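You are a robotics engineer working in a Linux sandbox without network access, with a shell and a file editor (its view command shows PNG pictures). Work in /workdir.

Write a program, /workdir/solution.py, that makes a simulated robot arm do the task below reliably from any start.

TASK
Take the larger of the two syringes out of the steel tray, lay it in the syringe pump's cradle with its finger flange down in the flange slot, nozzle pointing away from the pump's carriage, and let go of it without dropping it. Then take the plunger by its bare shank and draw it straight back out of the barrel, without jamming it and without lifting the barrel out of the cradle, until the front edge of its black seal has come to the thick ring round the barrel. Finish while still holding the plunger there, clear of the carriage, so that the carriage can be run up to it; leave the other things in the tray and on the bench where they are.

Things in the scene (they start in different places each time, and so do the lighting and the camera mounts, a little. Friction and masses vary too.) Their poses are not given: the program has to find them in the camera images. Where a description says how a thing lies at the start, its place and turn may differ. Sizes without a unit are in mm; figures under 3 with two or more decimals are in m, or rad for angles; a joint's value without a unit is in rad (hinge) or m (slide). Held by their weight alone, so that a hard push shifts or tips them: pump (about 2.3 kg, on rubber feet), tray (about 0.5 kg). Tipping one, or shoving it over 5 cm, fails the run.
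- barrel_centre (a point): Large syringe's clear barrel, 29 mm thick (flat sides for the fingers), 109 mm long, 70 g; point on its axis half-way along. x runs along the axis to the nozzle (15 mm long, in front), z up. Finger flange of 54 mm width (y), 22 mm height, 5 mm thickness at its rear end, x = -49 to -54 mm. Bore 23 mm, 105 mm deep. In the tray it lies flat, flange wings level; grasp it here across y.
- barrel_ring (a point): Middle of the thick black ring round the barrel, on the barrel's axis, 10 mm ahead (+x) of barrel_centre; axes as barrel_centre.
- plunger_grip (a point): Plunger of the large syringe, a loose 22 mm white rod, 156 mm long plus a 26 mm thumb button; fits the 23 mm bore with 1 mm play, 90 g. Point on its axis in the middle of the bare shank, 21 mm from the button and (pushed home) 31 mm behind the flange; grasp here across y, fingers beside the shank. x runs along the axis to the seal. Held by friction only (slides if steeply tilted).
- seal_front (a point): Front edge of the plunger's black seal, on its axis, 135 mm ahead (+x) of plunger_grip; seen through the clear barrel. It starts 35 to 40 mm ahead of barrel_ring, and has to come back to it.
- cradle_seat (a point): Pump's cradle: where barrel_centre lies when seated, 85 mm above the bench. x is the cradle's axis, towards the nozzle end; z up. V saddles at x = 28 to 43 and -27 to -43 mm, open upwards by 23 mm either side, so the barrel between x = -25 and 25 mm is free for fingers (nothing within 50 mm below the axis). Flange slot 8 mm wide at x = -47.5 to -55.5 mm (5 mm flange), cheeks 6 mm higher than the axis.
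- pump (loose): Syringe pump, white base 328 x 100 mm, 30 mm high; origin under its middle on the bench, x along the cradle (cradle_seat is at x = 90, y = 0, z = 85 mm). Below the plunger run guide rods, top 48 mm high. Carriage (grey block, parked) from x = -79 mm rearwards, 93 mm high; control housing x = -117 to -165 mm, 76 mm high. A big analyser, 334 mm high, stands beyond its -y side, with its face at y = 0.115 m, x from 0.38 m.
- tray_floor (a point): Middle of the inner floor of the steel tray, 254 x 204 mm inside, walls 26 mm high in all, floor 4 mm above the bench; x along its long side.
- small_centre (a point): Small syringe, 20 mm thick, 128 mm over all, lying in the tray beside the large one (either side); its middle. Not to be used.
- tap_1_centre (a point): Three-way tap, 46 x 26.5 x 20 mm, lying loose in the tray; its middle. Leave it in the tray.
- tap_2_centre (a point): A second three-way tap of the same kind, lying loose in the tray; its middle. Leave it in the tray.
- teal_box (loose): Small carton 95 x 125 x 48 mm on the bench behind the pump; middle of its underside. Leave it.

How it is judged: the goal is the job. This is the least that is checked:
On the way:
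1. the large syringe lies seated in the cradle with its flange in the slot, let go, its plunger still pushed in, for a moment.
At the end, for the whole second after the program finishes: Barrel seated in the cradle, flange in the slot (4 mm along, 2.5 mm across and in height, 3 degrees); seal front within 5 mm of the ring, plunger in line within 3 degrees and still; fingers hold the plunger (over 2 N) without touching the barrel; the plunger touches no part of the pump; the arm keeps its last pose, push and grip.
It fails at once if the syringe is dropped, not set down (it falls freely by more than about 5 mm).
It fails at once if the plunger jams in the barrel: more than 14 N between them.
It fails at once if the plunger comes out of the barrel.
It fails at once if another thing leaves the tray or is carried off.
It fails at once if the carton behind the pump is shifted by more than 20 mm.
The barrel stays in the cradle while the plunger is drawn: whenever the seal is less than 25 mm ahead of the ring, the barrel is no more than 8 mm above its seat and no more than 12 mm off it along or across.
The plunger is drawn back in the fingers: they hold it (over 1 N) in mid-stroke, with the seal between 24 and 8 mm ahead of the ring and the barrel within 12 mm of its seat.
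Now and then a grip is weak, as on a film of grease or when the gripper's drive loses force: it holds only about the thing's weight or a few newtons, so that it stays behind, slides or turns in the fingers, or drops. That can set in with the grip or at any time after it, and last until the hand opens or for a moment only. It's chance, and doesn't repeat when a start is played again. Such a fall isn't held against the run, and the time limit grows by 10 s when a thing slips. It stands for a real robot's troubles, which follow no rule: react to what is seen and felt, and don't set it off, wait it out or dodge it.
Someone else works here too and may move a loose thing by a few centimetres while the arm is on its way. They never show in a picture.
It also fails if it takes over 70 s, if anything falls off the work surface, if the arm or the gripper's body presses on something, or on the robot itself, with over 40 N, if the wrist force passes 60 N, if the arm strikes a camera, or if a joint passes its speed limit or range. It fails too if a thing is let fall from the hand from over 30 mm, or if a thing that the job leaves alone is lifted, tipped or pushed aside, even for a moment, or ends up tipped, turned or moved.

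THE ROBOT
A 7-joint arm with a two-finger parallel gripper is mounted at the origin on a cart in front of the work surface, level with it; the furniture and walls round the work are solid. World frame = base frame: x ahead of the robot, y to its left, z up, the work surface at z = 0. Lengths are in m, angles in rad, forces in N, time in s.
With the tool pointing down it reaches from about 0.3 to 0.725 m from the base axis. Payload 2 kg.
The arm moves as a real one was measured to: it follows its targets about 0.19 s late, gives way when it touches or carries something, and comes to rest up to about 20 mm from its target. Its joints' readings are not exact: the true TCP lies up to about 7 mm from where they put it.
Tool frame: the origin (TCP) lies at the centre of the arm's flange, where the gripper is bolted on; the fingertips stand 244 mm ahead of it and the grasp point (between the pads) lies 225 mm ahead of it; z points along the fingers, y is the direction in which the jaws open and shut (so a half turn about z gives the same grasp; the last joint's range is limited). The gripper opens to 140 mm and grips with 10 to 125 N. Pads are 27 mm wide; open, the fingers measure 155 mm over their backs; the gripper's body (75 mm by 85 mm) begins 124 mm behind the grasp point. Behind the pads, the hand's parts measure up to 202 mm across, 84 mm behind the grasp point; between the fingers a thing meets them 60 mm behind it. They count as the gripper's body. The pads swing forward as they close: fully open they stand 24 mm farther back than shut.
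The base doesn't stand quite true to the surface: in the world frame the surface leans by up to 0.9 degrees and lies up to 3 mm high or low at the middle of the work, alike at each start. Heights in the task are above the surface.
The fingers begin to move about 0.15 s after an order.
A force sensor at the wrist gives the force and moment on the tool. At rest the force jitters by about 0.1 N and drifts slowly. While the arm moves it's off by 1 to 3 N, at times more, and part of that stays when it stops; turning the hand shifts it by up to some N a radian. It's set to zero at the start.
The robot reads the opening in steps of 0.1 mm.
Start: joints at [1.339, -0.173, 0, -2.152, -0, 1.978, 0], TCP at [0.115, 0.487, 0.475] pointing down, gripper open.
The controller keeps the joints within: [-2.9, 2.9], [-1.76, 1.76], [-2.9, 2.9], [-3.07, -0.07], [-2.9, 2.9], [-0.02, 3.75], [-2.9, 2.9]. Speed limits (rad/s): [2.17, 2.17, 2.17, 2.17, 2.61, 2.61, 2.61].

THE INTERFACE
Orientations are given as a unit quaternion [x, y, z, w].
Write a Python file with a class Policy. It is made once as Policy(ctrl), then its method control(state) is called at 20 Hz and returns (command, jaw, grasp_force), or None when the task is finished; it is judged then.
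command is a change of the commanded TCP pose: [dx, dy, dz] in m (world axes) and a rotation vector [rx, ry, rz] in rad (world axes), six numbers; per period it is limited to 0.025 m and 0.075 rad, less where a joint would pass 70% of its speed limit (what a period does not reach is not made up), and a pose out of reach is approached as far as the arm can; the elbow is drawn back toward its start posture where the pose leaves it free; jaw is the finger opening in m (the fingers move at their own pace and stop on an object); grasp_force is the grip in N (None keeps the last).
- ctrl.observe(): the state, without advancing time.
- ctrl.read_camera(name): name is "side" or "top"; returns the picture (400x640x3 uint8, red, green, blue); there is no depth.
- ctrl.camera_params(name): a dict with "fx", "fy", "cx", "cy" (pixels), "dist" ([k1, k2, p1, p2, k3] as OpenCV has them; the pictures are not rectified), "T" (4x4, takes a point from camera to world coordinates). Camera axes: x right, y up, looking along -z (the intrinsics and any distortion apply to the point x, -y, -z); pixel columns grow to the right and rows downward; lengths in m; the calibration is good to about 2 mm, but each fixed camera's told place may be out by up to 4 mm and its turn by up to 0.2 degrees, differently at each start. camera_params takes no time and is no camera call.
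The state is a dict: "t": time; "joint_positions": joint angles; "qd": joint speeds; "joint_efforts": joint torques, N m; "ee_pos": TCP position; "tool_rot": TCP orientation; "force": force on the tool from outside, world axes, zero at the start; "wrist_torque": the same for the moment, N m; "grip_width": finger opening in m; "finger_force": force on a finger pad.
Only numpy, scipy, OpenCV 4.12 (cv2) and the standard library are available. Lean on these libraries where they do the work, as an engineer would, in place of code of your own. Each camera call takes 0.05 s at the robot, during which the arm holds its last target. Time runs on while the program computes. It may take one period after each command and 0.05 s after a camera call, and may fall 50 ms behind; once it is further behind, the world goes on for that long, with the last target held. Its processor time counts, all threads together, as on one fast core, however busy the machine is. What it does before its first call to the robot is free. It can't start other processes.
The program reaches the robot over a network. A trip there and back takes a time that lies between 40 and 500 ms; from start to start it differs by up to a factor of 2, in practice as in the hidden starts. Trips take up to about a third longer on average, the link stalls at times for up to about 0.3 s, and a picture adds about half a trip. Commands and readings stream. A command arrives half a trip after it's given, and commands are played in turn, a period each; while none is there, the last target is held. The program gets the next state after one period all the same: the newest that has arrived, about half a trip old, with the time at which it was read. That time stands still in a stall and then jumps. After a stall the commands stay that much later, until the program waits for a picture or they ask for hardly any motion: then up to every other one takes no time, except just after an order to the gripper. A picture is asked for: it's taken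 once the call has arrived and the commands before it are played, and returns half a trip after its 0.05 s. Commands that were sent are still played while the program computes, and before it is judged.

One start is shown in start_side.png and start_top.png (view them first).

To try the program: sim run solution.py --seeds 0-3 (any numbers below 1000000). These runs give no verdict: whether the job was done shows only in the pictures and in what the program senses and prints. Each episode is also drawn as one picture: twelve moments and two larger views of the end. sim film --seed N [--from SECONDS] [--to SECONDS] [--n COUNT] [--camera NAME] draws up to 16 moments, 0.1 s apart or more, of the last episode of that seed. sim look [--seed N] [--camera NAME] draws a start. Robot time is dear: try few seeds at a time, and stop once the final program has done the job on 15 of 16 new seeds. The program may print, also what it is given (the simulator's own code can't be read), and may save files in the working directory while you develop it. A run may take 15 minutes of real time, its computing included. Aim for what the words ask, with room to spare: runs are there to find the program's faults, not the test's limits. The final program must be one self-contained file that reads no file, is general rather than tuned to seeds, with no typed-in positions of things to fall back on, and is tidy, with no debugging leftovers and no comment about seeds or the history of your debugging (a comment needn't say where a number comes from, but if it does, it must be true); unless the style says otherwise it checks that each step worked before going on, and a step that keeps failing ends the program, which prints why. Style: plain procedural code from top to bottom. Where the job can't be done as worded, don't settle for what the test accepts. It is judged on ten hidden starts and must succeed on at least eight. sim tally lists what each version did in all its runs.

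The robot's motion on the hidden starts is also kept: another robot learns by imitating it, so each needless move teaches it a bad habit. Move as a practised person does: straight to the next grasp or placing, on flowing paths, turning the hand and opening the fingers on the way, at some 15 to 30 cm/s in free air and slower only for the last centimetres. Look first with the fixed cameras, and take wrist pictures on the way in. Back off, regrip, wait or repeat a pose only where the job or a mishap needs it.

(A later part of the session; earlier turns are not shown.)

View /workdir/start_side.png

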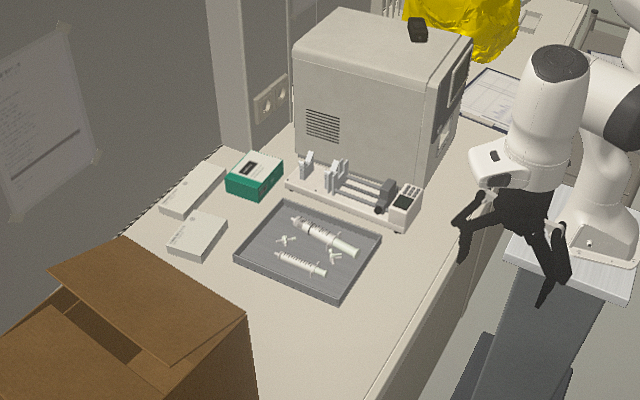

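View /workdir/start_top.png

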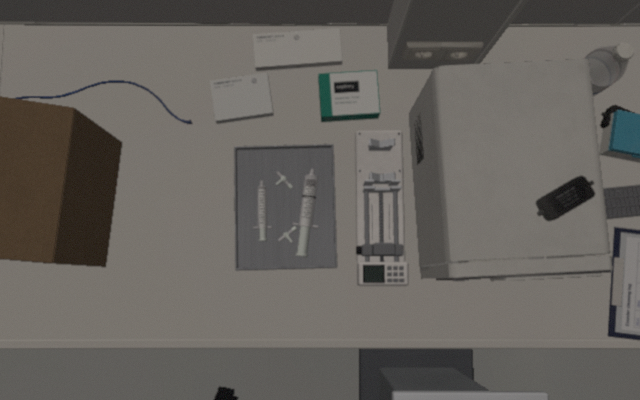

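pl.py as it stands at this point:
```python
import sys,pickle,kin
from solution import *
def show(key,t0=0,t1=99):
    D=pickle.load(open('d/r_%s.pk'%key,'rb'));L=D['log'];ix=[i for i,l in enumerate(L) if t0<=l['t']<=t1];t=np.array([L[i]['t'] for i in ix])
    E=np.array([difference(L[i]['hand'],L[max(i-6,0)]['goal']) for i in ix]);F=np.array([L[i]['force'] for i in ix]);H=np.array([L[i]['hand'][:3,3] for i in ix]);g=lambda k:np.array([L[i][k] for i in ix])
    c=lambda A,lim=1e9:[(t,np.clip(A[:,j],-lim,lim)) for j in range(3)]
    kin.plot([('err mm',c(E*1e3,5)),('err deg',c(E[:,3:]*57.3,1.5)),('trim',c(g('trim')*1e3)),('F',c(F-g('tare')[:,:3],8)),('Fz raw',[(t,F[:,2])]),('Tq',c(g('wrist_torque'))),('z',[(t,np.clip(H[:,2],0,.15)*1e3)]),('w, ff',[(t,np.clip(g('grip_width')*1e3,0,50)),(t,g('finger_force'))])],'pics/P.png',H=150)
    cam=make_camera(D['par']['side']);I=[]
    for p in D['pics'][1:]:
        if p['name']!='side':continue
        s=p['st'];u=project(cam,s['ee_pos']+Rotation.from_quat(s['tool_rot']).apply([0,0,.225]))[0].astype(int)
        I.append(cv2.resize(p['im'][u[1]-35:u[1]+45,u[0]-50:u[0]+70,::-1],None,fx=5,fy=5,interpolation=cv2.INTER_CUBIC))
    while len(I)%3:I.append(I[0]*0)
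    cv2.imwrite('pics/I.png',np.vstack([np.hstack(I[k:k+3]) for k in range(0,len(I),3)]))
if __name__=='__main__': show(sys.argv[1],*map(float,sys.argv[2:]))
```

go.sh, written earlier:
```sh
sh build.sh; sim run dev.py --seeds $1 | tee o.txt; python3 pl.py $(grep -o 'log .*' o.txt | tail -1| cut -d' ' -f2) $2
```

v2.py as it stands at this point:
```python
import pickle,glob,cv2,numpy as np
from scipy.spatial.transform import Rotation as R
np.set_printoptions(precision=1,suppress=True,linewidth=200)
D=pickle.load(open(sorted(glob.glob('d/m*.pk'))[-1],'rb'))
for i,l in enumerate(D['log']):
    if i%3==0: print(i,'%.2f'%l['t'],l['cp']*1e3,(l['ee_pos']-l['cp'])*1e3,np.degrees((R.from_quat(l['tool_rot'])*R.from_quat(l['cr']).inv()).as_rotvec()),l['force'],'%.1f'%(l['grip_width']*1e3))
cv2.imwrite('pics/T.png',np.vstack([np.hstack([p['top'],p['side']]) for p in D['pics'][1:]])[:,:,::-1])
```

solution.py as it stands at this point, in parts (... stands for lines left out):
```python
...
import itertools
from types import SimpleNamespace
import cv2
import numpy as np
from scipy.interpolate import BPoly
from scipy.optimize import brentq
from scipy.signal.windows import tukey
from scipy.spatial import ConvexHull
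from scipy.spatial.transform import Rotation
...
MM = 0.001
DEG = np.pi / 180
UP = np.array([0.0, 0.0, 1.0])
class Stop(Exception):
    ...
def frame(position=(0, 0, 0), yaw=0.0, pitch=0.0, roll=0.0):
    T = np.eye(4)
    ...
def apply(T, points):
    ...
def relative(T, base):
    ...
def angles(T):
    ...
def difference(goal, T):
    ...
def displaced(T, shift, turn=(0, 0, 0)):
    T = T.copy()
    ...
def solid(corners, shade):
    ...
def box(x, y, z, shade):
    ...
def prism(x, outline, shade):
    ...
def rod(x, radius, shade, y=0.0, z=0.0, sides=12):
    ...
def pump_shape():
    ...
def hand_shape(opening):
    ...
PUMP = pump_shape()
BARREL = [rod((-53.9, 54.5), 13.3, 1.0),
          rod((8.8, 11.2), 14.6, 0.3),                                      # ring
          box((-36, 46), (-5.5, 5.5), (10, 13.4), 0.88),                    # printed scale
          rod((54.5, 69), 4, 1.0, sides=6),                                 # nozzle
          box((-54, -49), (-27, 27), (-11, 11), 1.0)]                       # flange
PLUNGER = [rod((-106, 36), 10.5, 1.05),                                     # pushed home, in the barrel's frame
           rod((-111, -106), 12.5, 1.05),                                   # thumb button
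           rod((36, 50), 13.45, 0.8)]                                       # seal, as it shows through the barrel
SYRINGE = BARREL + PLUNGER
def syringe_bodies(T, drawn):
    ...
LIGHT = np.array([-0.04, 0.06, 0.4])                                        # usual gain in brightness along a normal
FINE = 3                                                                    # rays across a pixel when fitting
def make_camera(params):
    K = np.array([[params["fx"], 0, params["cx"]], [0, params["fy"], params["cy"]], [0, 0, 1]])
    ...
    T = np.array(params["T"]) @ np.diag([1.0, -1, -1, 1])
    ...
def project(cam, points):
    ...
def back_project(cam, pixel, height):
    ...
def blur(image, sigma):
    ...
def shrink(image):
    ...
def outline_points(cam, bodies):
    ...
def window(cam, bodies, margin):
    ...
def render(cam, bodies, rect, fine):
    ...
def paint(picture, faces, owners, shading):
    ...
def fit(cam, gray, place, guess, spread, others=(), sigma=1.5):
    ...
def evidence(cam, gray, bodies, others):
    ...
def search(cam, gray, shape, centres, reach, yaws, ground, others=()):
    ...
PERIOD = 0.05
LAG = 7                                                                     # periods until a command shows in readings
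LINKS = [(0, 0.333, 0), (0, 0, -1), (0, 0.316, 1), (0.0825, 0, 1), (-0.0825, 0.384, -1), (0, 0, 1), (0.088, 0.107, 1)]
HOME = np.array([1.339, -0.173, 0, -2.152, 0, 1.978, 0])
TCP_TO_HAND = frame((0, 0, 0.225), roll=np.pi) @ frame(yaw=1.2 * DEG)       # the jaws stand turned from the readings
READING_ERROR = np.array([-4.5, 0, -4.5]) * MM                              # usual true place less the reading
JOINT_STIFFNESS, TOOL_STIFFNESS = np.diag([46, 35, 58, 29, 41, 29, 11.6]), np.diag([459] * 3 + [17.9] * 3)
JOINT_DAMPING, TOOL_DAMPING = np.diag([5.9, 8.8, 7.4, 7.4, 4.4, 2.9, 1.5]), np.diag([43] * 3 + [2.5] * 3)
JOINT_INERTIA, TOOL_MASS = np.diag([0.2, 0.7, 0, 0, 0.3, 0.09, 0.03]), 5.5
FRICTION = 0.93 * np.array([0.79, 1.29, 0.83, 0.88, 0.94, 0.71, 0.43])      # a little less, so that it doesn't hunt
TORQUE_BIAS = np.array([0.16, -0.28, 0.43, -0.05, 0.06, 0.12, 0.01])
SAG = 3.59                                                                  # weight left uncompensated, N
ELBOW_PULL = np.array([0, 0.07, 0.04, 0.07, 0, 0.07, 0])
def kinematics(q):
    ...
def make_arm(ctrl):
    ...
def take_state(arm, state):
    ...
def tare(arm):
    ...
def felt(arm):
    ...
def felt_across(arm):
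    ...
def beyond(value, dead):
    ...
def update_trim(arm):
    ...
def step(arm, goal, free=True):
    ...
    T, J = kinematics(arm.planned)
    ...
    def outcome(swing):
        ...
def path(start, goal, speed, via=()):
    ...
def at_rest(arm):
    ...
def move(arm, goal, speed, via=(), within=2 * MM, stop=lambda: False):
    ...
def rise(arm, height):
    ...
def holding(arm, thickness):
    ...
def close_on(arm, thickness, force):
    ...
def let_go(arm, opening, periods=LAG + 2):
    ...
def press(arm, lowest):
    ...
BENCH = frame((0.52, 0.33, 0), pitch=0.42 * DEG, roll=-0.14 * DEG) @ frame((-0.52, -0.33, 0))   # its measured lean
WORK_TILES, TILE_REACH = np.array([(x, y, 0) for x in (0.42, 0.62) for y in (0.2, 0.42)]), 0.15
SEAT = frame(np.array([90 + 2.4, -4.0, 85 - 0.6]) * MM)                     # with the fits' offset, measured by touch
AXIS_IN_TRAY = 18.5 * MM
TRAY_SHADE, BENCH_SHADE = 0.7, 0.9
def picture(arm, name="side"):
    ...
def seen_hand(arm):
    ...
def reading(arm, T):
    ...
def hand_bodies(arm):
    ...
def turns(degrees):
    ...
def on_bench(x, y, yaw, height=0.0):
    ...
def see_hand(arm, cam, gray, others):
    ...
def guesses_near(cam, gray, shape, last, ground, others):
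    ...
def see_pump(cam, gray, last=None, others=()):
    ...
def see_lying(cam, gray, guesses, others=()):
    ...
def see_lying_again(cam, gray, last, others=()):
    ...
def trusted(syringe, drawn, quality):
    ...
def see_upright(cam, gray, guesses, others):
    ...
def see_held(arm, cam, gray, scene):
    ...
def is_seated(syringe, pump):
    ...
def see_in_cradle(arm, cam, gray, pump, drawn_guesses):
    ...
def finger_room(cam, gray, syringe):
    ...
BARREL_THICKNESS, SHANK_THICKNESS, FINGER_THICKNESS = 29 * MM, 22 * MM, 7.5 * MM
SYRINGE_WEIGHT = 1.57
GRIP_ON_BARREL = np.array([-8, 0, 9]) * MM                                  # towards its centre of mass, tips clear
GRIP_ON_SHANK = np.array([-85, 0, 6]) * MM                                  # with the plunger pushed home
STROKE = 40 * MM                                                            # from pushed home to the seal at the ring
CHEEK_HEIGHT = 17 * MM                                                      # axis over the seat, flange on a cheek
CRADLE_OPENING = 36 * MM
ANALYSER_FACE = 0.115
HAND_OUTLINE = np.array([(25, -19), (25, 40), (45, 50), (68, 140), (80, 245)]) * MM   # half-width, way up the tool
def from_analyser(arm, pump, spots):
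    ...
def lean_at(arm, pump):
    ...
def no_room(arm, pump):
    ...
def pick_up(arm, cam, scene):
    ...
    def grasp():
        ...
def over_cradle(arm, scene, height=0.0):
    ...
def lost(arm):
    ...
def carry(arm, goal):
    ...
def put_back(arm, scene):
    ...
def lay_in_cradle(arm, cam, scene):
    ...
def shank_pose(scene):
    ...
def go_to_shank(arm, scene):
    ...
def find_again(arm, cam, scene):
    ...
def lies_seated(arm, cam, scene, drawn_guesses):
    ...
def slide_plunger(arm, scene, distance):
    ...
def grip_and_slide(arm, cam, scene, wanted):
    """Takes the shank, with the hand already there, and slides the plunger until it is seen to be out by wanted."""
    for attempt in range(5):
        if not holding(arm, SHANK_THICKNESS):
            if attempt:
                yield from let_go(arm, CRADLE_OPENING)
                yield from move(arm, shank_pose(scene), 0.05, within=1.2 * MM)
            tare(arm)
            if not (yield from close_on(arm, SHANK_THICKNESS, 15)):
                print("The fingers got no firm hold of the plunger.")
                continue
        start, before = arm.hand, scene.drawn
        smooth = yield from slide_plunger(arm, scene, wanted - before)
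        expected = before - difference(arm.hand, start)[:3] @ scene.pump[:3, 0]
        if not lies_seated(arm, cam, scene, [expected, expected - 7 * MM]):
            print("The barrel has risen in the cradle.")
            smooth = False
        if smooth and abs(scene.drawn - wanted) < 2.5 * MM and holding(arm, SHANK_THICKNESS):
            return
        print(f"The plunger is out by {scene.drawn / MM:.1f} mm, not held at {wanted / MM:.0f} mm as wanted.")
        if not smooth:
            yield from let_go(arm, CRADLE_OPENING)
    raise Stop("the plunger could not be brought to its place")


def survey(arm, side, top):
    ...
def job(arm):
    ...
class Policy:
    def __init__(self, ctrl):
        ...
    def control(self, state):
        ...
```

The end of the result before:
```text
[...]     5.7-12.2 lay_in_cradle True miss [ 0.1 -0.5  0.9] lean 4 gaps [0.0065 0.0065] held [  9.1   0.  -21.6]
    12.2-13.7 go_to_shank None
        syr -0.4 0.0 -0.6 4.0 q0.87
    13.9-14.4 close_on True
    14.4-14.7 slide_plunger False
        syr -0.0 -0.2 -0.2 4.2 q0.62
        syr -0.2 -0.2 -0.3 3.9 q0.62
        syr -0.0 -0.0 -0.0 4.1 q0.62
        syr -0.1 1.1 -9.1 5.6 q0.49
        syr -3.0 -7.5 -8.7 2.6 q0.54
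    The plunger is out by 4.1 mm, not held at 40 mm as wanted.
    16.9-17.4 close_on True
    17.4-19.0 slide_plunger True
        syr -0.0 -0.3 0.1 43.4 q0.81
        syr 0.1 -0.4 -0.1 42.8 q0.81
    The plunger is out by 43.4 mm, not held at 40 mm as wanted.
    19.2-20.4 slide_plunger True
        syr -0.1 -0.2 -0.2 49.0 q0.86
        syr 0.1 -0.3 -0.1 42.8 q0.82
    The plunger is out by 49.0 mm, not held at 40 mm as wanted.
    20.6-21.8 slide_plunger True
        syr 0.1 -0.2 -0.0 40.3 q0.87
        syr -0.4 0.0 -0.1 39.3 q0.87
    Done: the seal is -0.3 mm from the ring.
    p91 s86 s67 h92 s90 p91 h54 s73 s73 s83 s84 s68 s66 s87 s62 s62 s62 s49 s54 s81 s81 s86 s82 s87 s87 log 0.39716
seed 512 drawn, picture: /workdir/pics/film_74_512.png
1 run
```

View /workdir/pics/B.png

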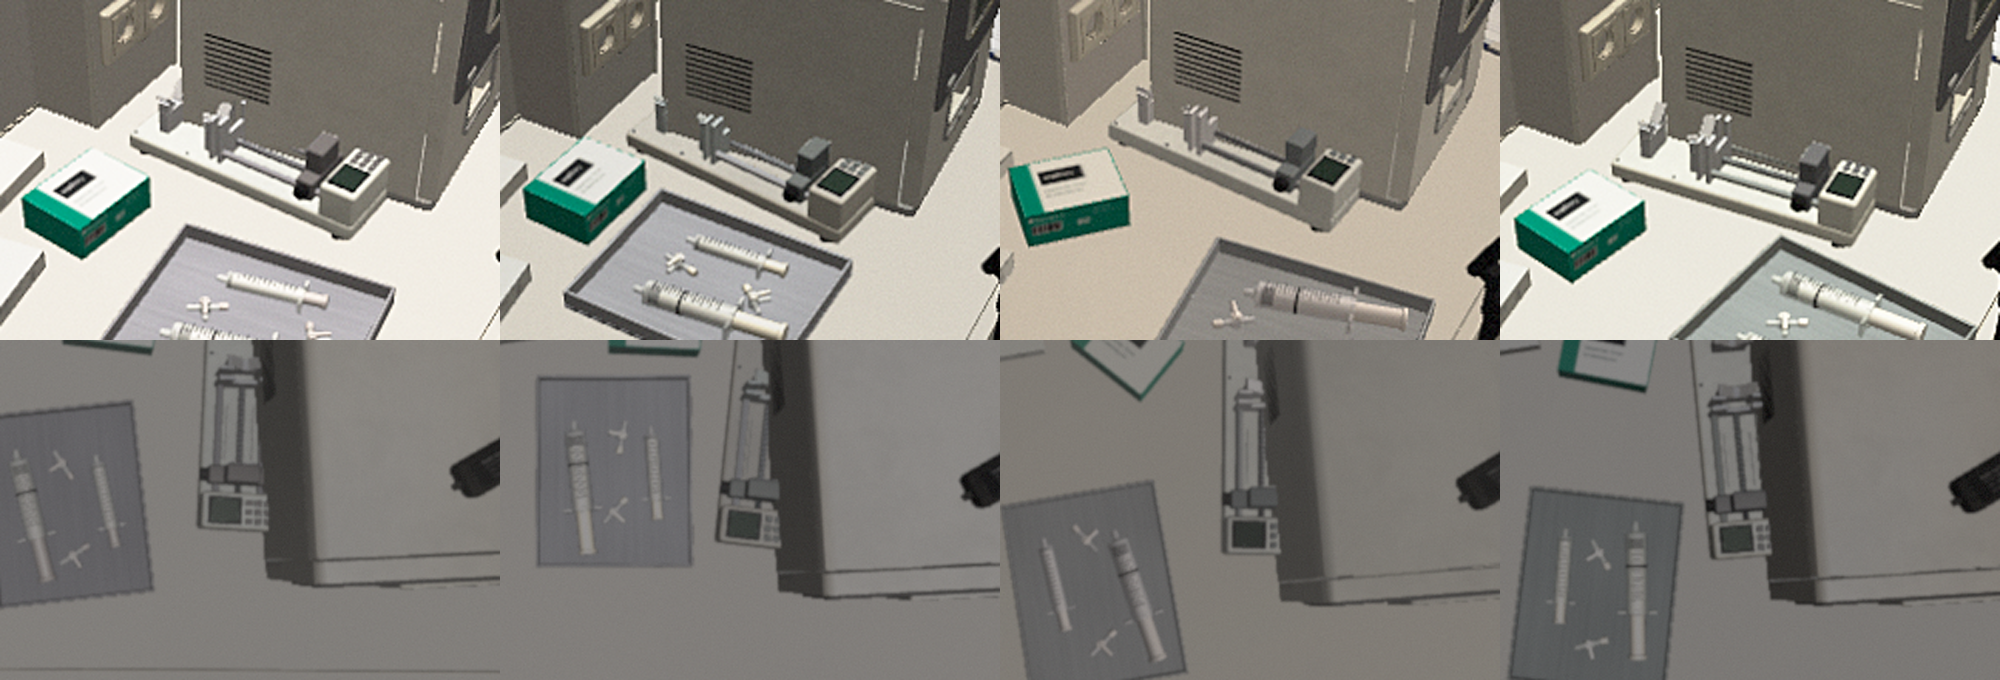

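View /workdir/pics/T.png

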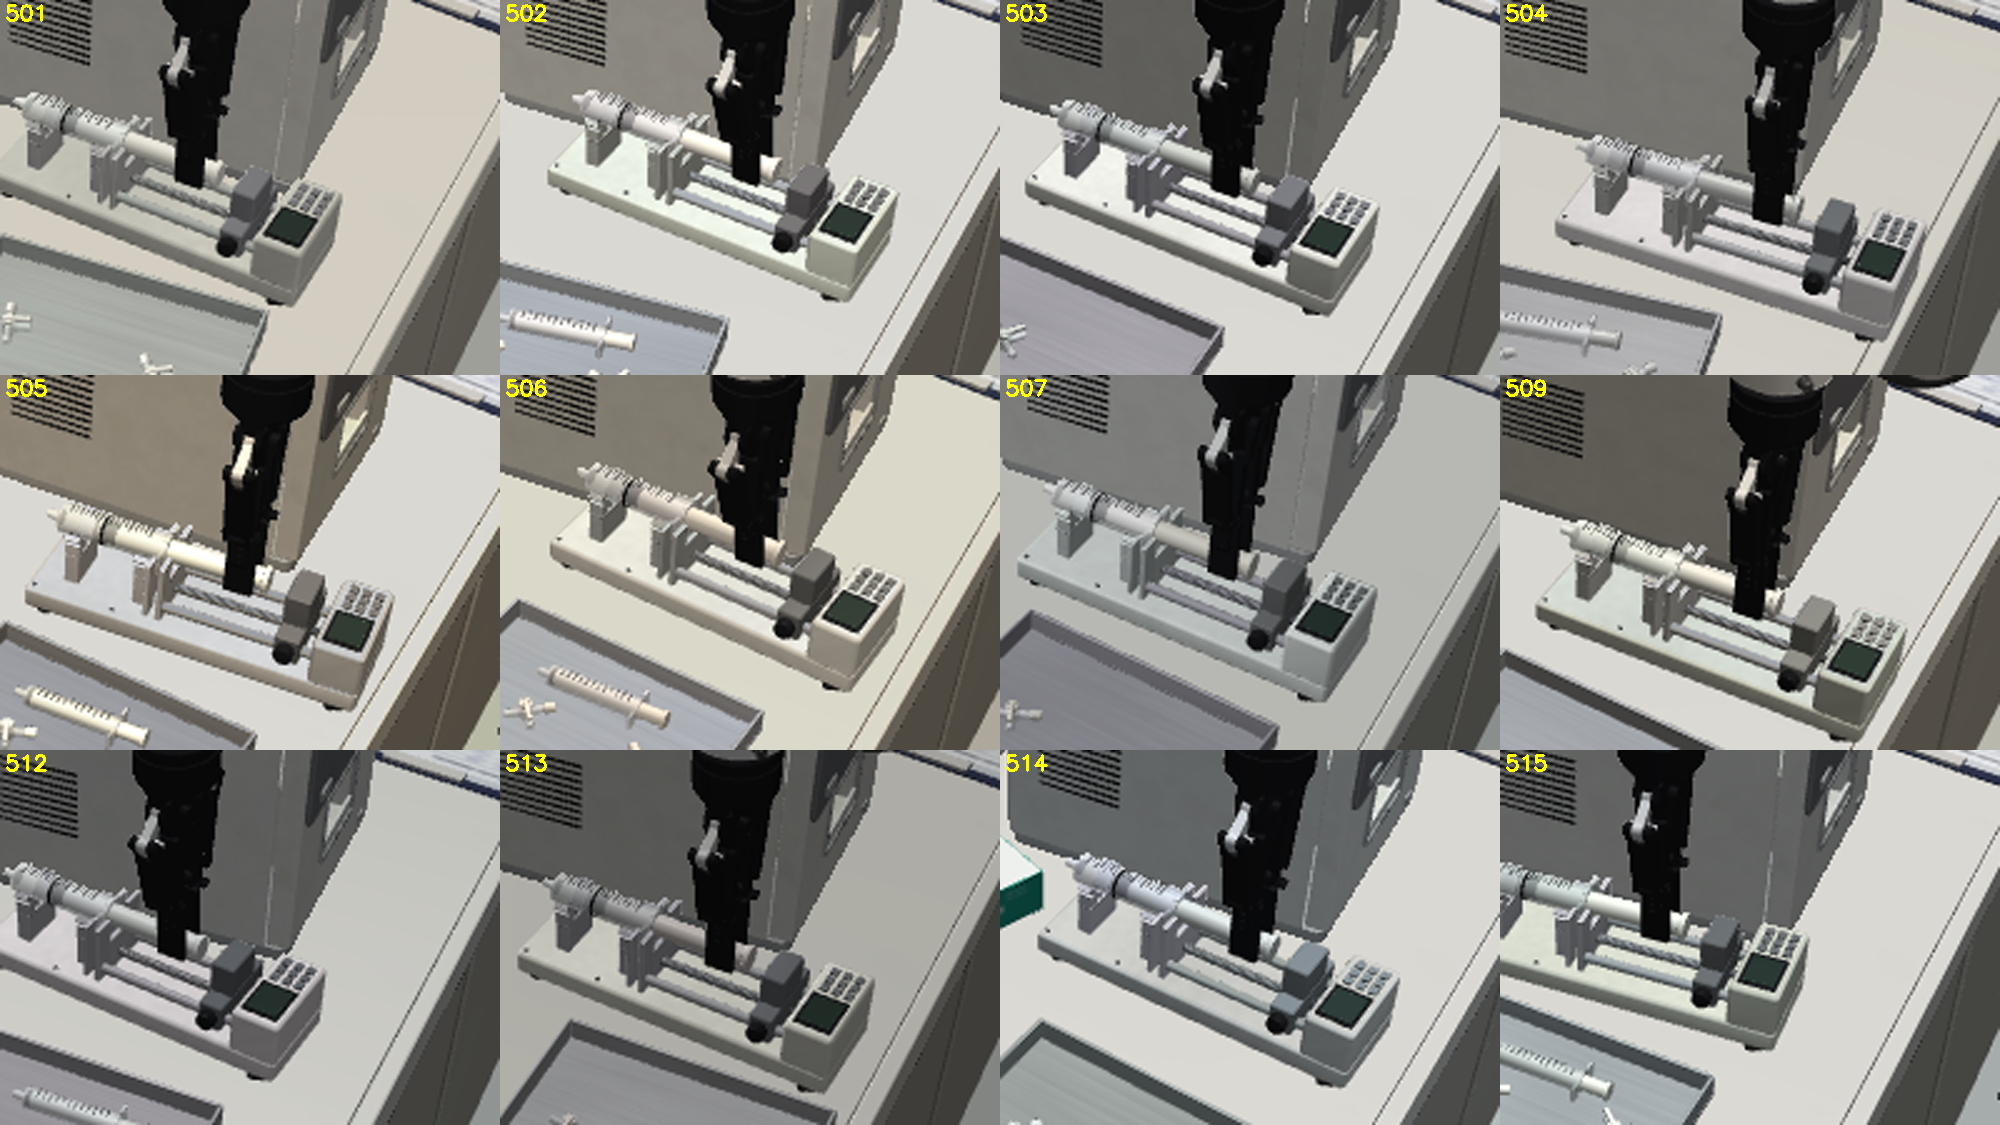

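```bash
cd /workdir && cp d/r_0.39716.pk d/s512.pk; python3 pl.py 0.39716 5 23; cat > t24.py <<'E'
from solution import *
import pickle
D=pickle.load(open('d/s512.pk','rb'));cam=make_camera(D['par']['side']);P=[p for p in D['pics'] if p['name']=='side'];G=lambda p:p['im'].mean(2,dtype=np.float32)
pump=see_pump(cam,G(P[0]));a=make_arm(None);a.shift=np.array([-7.8,-8.3,-4.5])*MM
for p in P[3:]:
    take_state(a,p['st']);o=[]
    for d in range(0,61,6):
        T,dd,q=see_upright(cam,G(p),[(pump@SEAT,d*MM)],[(PUMP,pump)]+hand_bodies(a));o.append('%.0f/%.0f'%(dd*1e3,q*100))
    print('%.1f x%.1f'%(p['st']['t'],a.hand[0,3]*1e3),*o)
E
python3 t24.py
```

View /workdir/pics/P.png

View /workdir/pics/I.png

```text
13.9 x502.7 4/87 4/87 4/87 5/87 24/63 31/65 39/65 53/66 54/66 54/66 63/65
14.9 x496.4 4/62 5/62 5/62 5/62 12/52 29/48 37/49 53/50 53/50 54/50 62/48
19.2 x468.6 36/77 40/78 37/78 42/80 43/81 43/81 43/81 50/85 50/85 50/85 50/85
20.6 x469.1 37/77 40/80 40/80 40/80 42/82 43/82 43/82 49/86 49/86 50/85 50/85
22.0 x478.5 34/80 34/81 38/86 39/87 39/87 39/87 40/88 41/81 50/74 51/74 64/73
```

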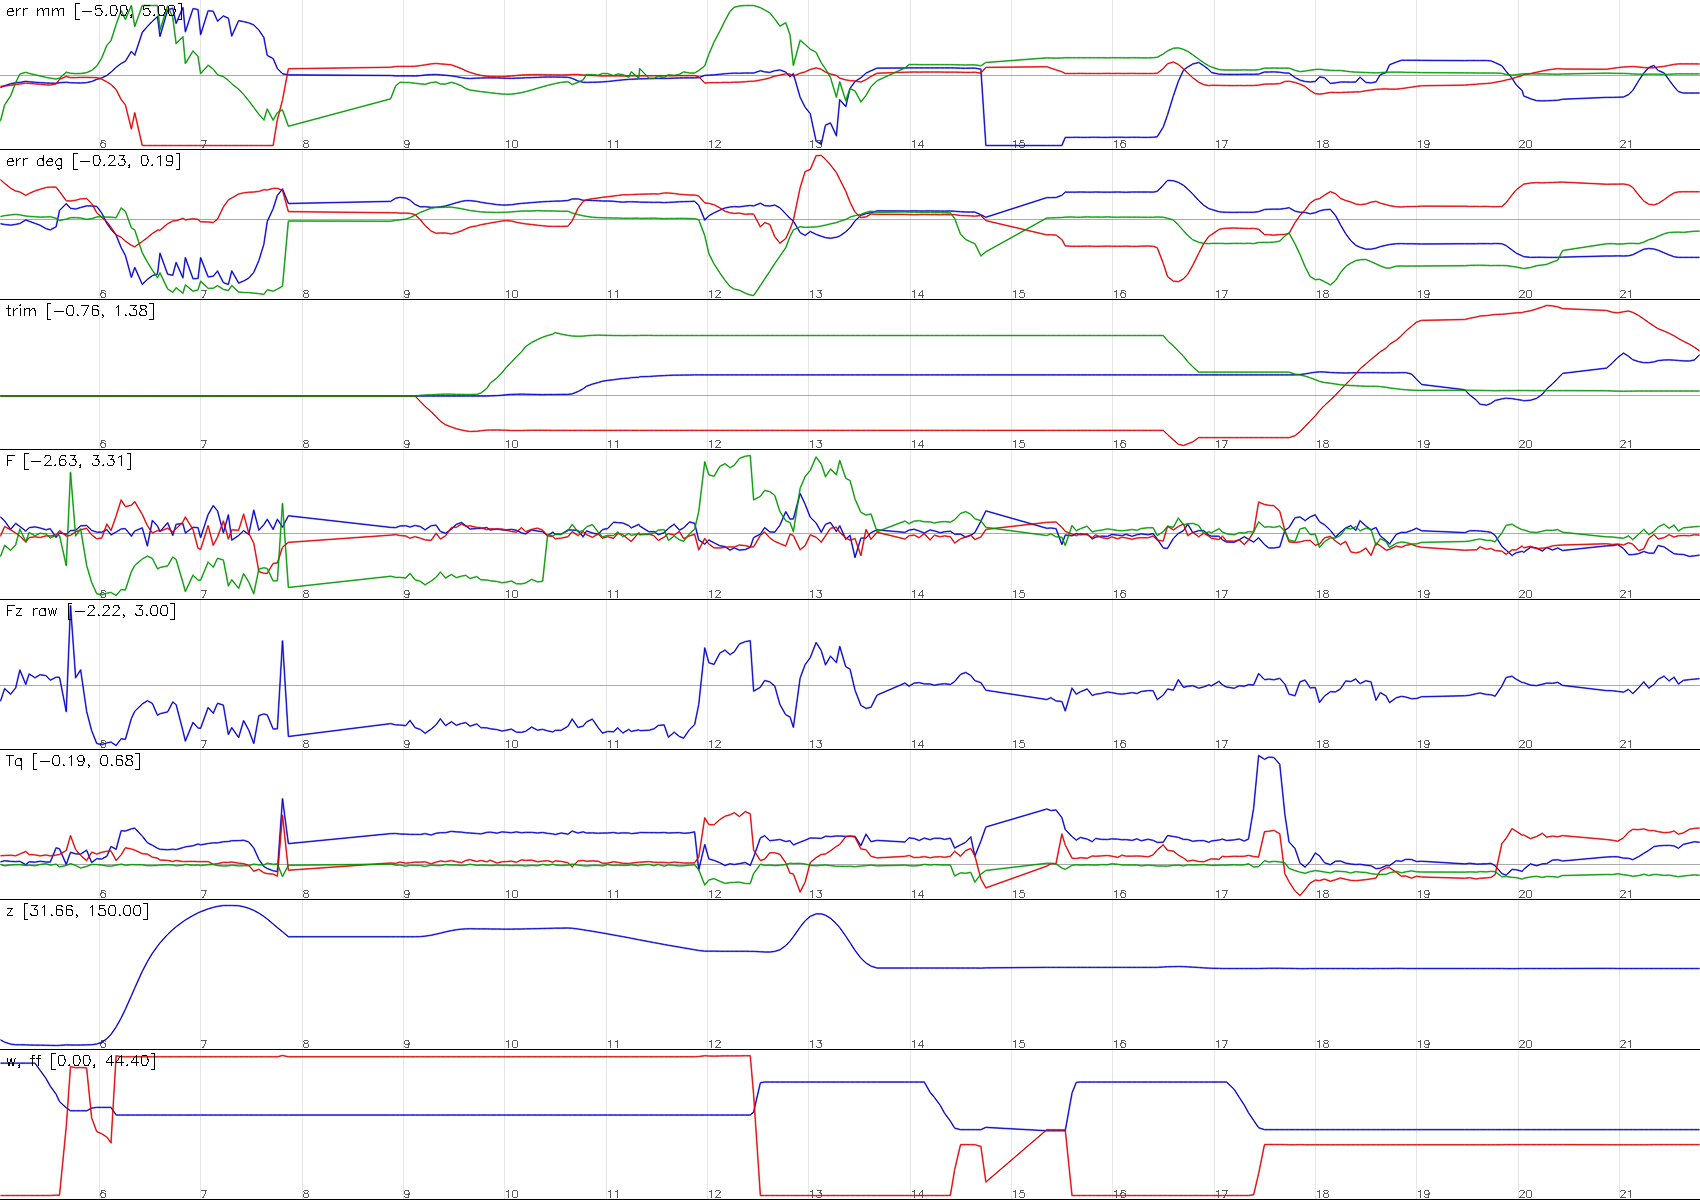

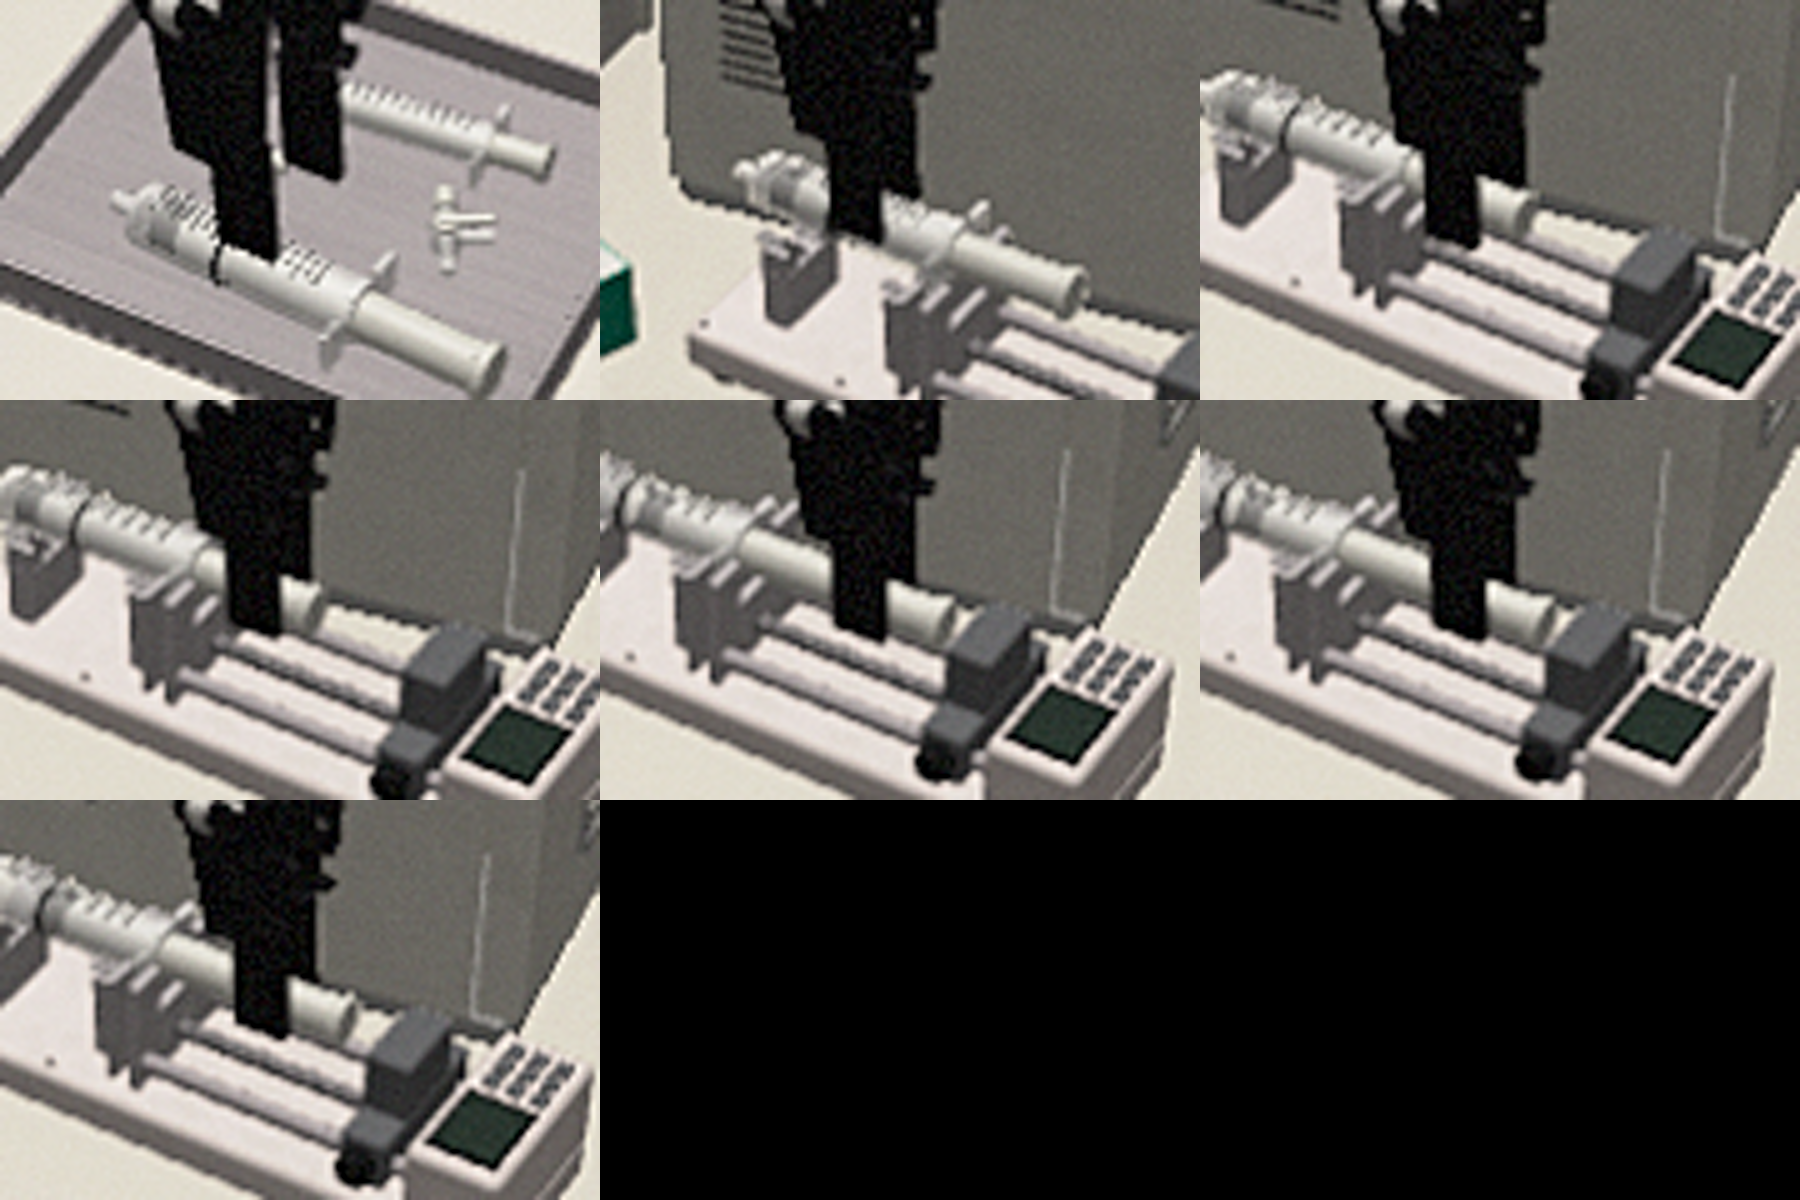

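```bash
cd /workdir && cp solution.py s_v26.py && python3 - <<'E'
s=open('solution.py').read()
def cut(a,b,new):
    global s
    i=s.index(a);j=s.index(b,i);s=s[:i]+new+s[j:]
cut("    for attempt in range(5):\n        if not holding",'    raise Stop("the plunger could not','''    for attempt in range(6):
        if arm.jaw < CRADLE_OPENING and not holding(arm, SHANK_THICKNESS):
            yield from let_go(arm, CRADLE_OPENING)
        if arm.jaw >= CRADLE_OPENING:
            if attempt:
                yield from move(arm, shank_pose(scene), 0.05, within=1.2 * MM)
            tare(arm)
            if not (yield from close_on(arm, SHANK_THICKNESS, 15)):
                print("The fingers got no firm hold of the plunger.")
                continue
        start, before = arm.hand, scene.drawn
        smooth = yield from slide_plunger(arm, scene, wanted - before)
        if not smooth:
            print("The hold on the plunger gave trouble; taking it afresh.")
            yield from let_go(arm, CRADLE_OPENING)
        expected = before - difference(arm.hand, start)[:3] @ scene.pump[:3, 0]
        least = expected if smooth else min(before, expected)
        if not lies_seated(arm, cam, scene, np.arange(expected + 7 * MM, least - 8 * MM, -7 * MM)):
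            print("The barrel has risen in the cradle.")
            yield from let_go(arm, CRADLE_OPENING)
        elif smooth and abs(scene.drawn - wanted) < 2.5 * MM and holding(arm, SHANK_THICKNESS):
            return
        print(f"The plunger is out by {scene.drawn / MM:.1f} mm, not held at {wanted / MM:.0f} mm as wanted.")
''')
open('solution.py','w').write(s)
E
cat > x.py <<'E'

_step = step; _S = dict(n=0, done=False, x0=None)
def step(arm, goal, free=True):
    c, jaw, grip = _step(arm, goal, free)
    if grip == 15 and _S['x0'] is None: _S['x0'] = goal[0, 3]
    if grip == 15 and not _S['done'] and _S['x0'] - goal[0, 3] > 0.004: _S['done'] = True; _S['n'] = 3; print('emulated slip at', arm.state['t'])
    if _S['n']: _S['n'] -= 1; jaw = 0.024
    return c, jaw, grip
E
X=x.py sh go.sh 512 12 | tail -32
```

```text
        syr 487.9 477.5 -3.6 4.7 q0.86
        syr 488.9 478.5 -3.6 3.2 q0.67
        hand -6.5 -7.7 q0.92
        syr 487.9 478.0 -3.6 4.8 q0.90
    5.2-5.7 close_on True
    1.4-5.7 pick_up True
        pump 491.7 191.0 -5.2 q0.92
        hand -6.1 -8.0 q0.93
        syr -1.1 0.5 -0.3 q0.86
    9.1-10.9 press True [0.1 0.3 3.4] z over aim 0.4 dxy [0.1 0.3]
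    5.7-10.9 lay_in_cradle True miss [0.1 0.3 0.4] lean 4 gaps [0.0065 0.0065] held [ 7.4  0.5 -9.2]
    10.9-12.4 go_to_shank None
        syr -0.1 -0.1 -0.7 3.9 q0.89
    12.7-13.3 close_on True
    emulated slip at 13.5
    13.3-13.8 slide_plunger False
    The hold on the plunger gave trouble; taking it afresh.
        syr 0.4 -0.4 -0.4 14.5 q0.87
        syr 0.3 -0.2 -0.5 14.1 q0.88
        syr -0.1 -0.1 -0.5 13.7 q0.88
        syr -0.1 -0.2 -0.5 13.6 q0.88
        syr -0.2 -0.2 -0.5 13.6 q0.88
    The plunger is out by 13.6 mm, not held at 40 mm as wanted.
    15.5-16.0 close_on True
    16.0-17.4 slide_plunger True
        syr 0.6 -0.3 -0.0 46.4 q0.74
        syr 0.6 -0.2 -0.1 40.3 q0.89
        syr 0.4 -0.3 -0.1 39.9 q0.89
    Done: the seal is -0.3 mm from the ring.
    p91 s86 s67 h92 s90 p92 h93 s86 s89 s87 s88 s88 s88 s88 s74 s89 s89 log 0.39716
seed 512 drawn, picture: /workdir/pics/film_75_512.png
1 run
```

```bash
cd /workdir && awk 'length>120{print FNR": "$0}' solution.py; sim run solution.py --seeds 600-607 | grep -v drawn
```

```text
seed 600: ran (18.27 s, 1.88 s of it while the program computed)
  peaks (forces smoothed over 0.04 s; joint_speed as a share of its limit): {'wrist_N': 3.13, 'joint_speed': 0.28}
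  printed:
    Done: the seal is -0.8 mm from the ring.
seed 601: ran (17.12 s, 1.81 s of it while the program computed)
  peaks (forces smoothed over 0.04 s; joint_speed as a share of its limit): {'wrist_N': 2.72, 'joint_speed': 0.3}
  printed:
    Done: the seal is -0.7 mm from the ring.
seed 602: ran (18.22 s, 1.67 s of it while the program computed)
  peaks (forces smoothed over 0.04 s; joint_speed as a share of its limit): {'wrist_N': 4.11, 'joint_speed': 0.29}
  printed:
    Done: the seal is -1.2 mm from the ring.
seed 603: ran (18.77 s, 1.72 s of it while the program computed)
  peaks (forces smoothed over 0.04 s; joint_speed as a share of its limit): {'wrist_N': 4.84, 'joint_speed': 0.27}
  printed:
    Done: the seal is -1.3 mm from the ring.
seed 604: ran (18.23 s, 1.63 s of it while the program computed)
  peaks (forces smoothed over 0.04 s; joint_speed as a share of its limit): {'wrist_N': 2.8, 'joint_speed': 0.27}; upsets: ['pump was moved 19 mm at 7.5 s']
  printed:
    Done: the seal is -0.0 mm from the ring.
seed 605: ran (17.78 s, 1.82 s of it while the program computed)
  peaks (forces smoothed over 0.04 s; joint_speed as a share of its limit): {'wrist_N': 3.52, 'joint_speed': 0.29}
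  printed:
    Done: the seal is +0.4 mm from the ring.
seed 606: ran (3.29 s, 1.33 s of it while the program computed)
  peaks (forces smoothed over 0.04 s; joint_speed as a share of its limit): {'wrist_N': 0.04, 'joint_speed': 0.0}
  printed:
    Stopped: no room for the fingers: the cradle's axis is -8 mm from the analyser's face
seed 607: ran (3.01 s, 1.07 s of it while the program computed)
  peaks (forces smoothed over 0.04 s; joint_speed as a share of its limit): {'wrist_N': 0.04, 'joint_speed': 0.0}
  printed:
    Stopped: no room for the fingers: the cradle's axis is +9 mm from the analyser's face
8 run
```

```bash
cd /workdir && sim run solution.py --seeds 608-615 | grep -v drawn; sim tally | tail -2
python3 - <<'E'
import cv2,numpy as np,glob
E=[]
for f in sorted(glob.glob('pics/film_*_6[01]?.png'),key=lambda f:f[-7:]):
    o=cv2.resize(cv2.imread(f)[810:960,860:1070],(500,357),interpolation=cv2.INTER_CUBIC);cv2.putText(o,f[-7:-4],(5,20),0,.7,(0,255,255),2);E.append(o)
while len(E)%4:E.append(E[0]*0)
cv2.imwrite('pics/T.png',np.vstack([np.hstack(E[k:k+4]) for k in range(0,len(E),4)]))
E
```

View /workdir/pics/T.png

```text
seed 608: ran (18.11 s, 2.55 s of it while the program computed)
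  peaks (forces smoothed over 0.04 s; joint_speed as a share of its limit): {'wrist_N': 2.88, 'joint_speed': 0.26}; upsets: ['pump was moved 16 mm at 3.4 s']
  printed:
    Done: the seal is -0.8 mm from the ring.
seed 609: ran (19.51 s, 1.75 s of it while the program computed)
  peaks (forces smoothed over 0.04 s; joint_speed as a share of its limit): {'wrist_N': 3.2, 'joint_speed': 0.31}; upsets: ['pump was moved 28 mm at 3.8 s']
  printed:
    Done: the seal is +1.1 mm from the ring.
seed 610: ran (18.39 s, 2.2 s of it while the program computed)
  peaks (forces smoothed over 0.04 s; joint_speed as a share of its limit): {'wrist_N': 2.85, 'joint_speed': 0.25}
  printed:
    Done: the seal is -0.4 mm from the ring.
seed 611: ran (17.25 s, 1.55 s of it while the program computed)
  peaks (forces smoothed over 0.04 s; joint_speed as a share of its limit): {'wrist_N': 3.35, 'joint_speed': 0.25}
  printed:
    Done: the seal is -0.3 mm from the ring.
seed 612: ran (16.53 s, 1.68 s of it while the program computed)
  peaks (forces smoothed over 0.04 s; joint_speed as a share of its limit): {'wrist_N': 2.73, 'joint_speed': 0.27}
  printed:
    Done: the seal is -1.0 mm from the ring.
seed 613: ran (17.55 s, 1.52 s of it while the program computed)
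  peaks (forces smoothed over 0.04 s; joint_speed as a share of its limit): {'wrist_N': 3.57, 'joint_speed': 0.28}
  printed:
    Done: the seal is -1.4 mm from the ring.
seed 614: ran (17.63 s, 1.51 s of it while the program computed)
  peaks (forces smoothed over 0.04 s; joint_speed as a share of its limit): {'wrist_N': 3.19, 'joint_speed': 0.28}
  printed:
    Done: the seal is -0.7 mm from the ring.
seed 615: ran (3.2 s, 1.23 s of it while the program computed)
  peaks (forces smoothed over 0.04 s; joint_speed as a share of its limit): {'wrist_N': 0.04, 'joint_speed': 0.0}
  printed:
    Stopped: no room for the fingers: the cradle's axis is -5 mm from the analyser's face
8 run
version 28, dev.py: 1 runs, on seeds 512; peak wrist force 3 N, highest fall 0 mm, largest shift of a thing to be left alone 0 mm
version 29, solution.py as it stands: 16 runs, on seeds 600-615; peak wrist force 5 N, highest fall 0 mm, largest shift of a thing to be left alone 0 mm
```

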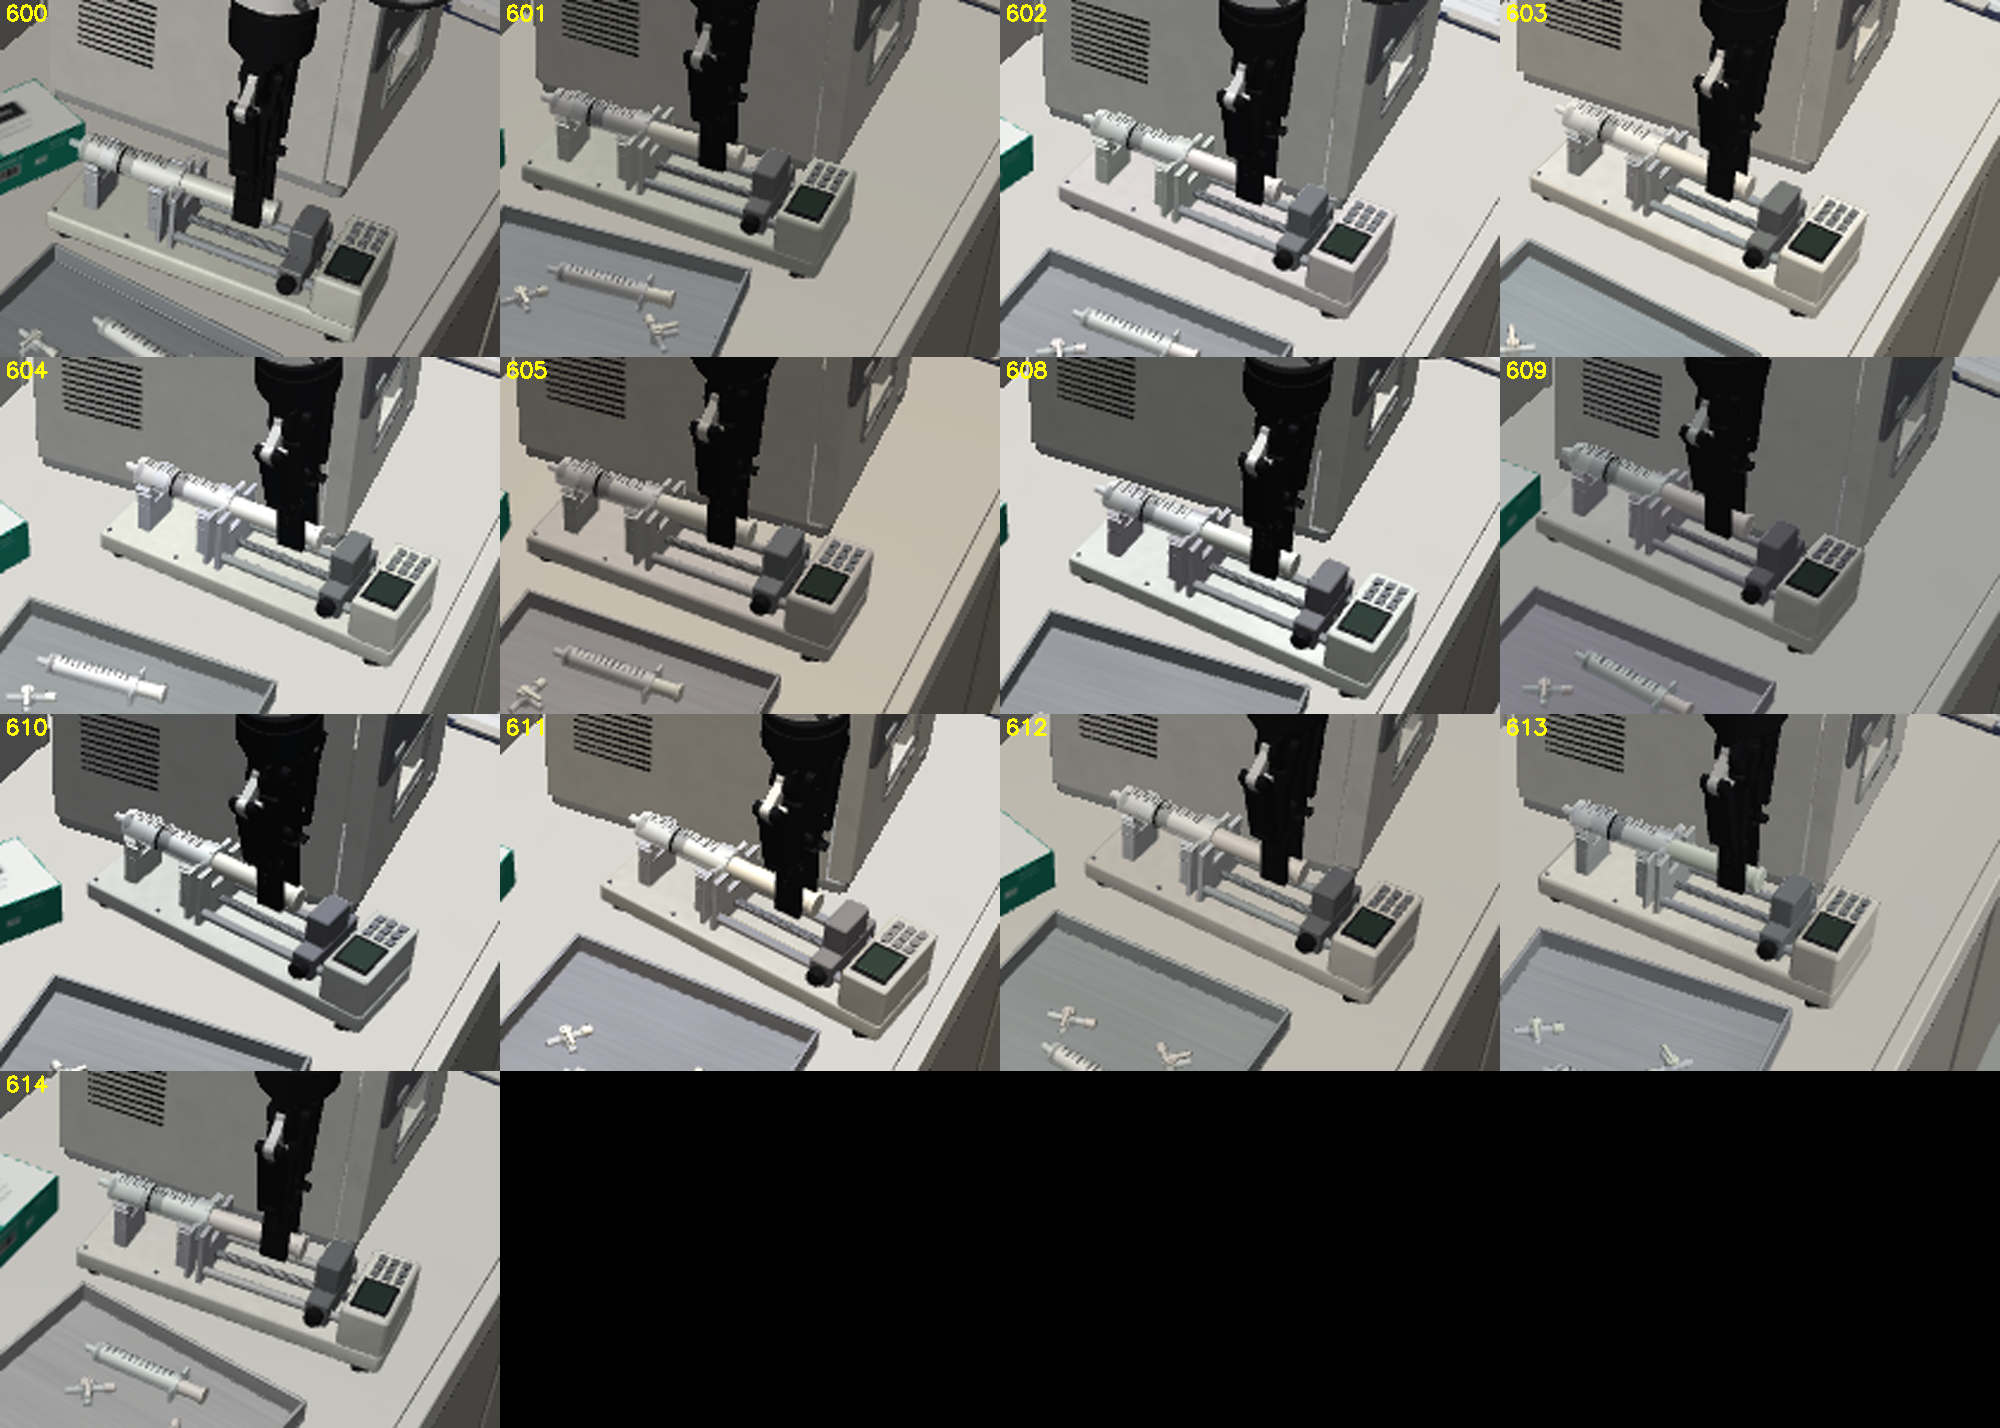

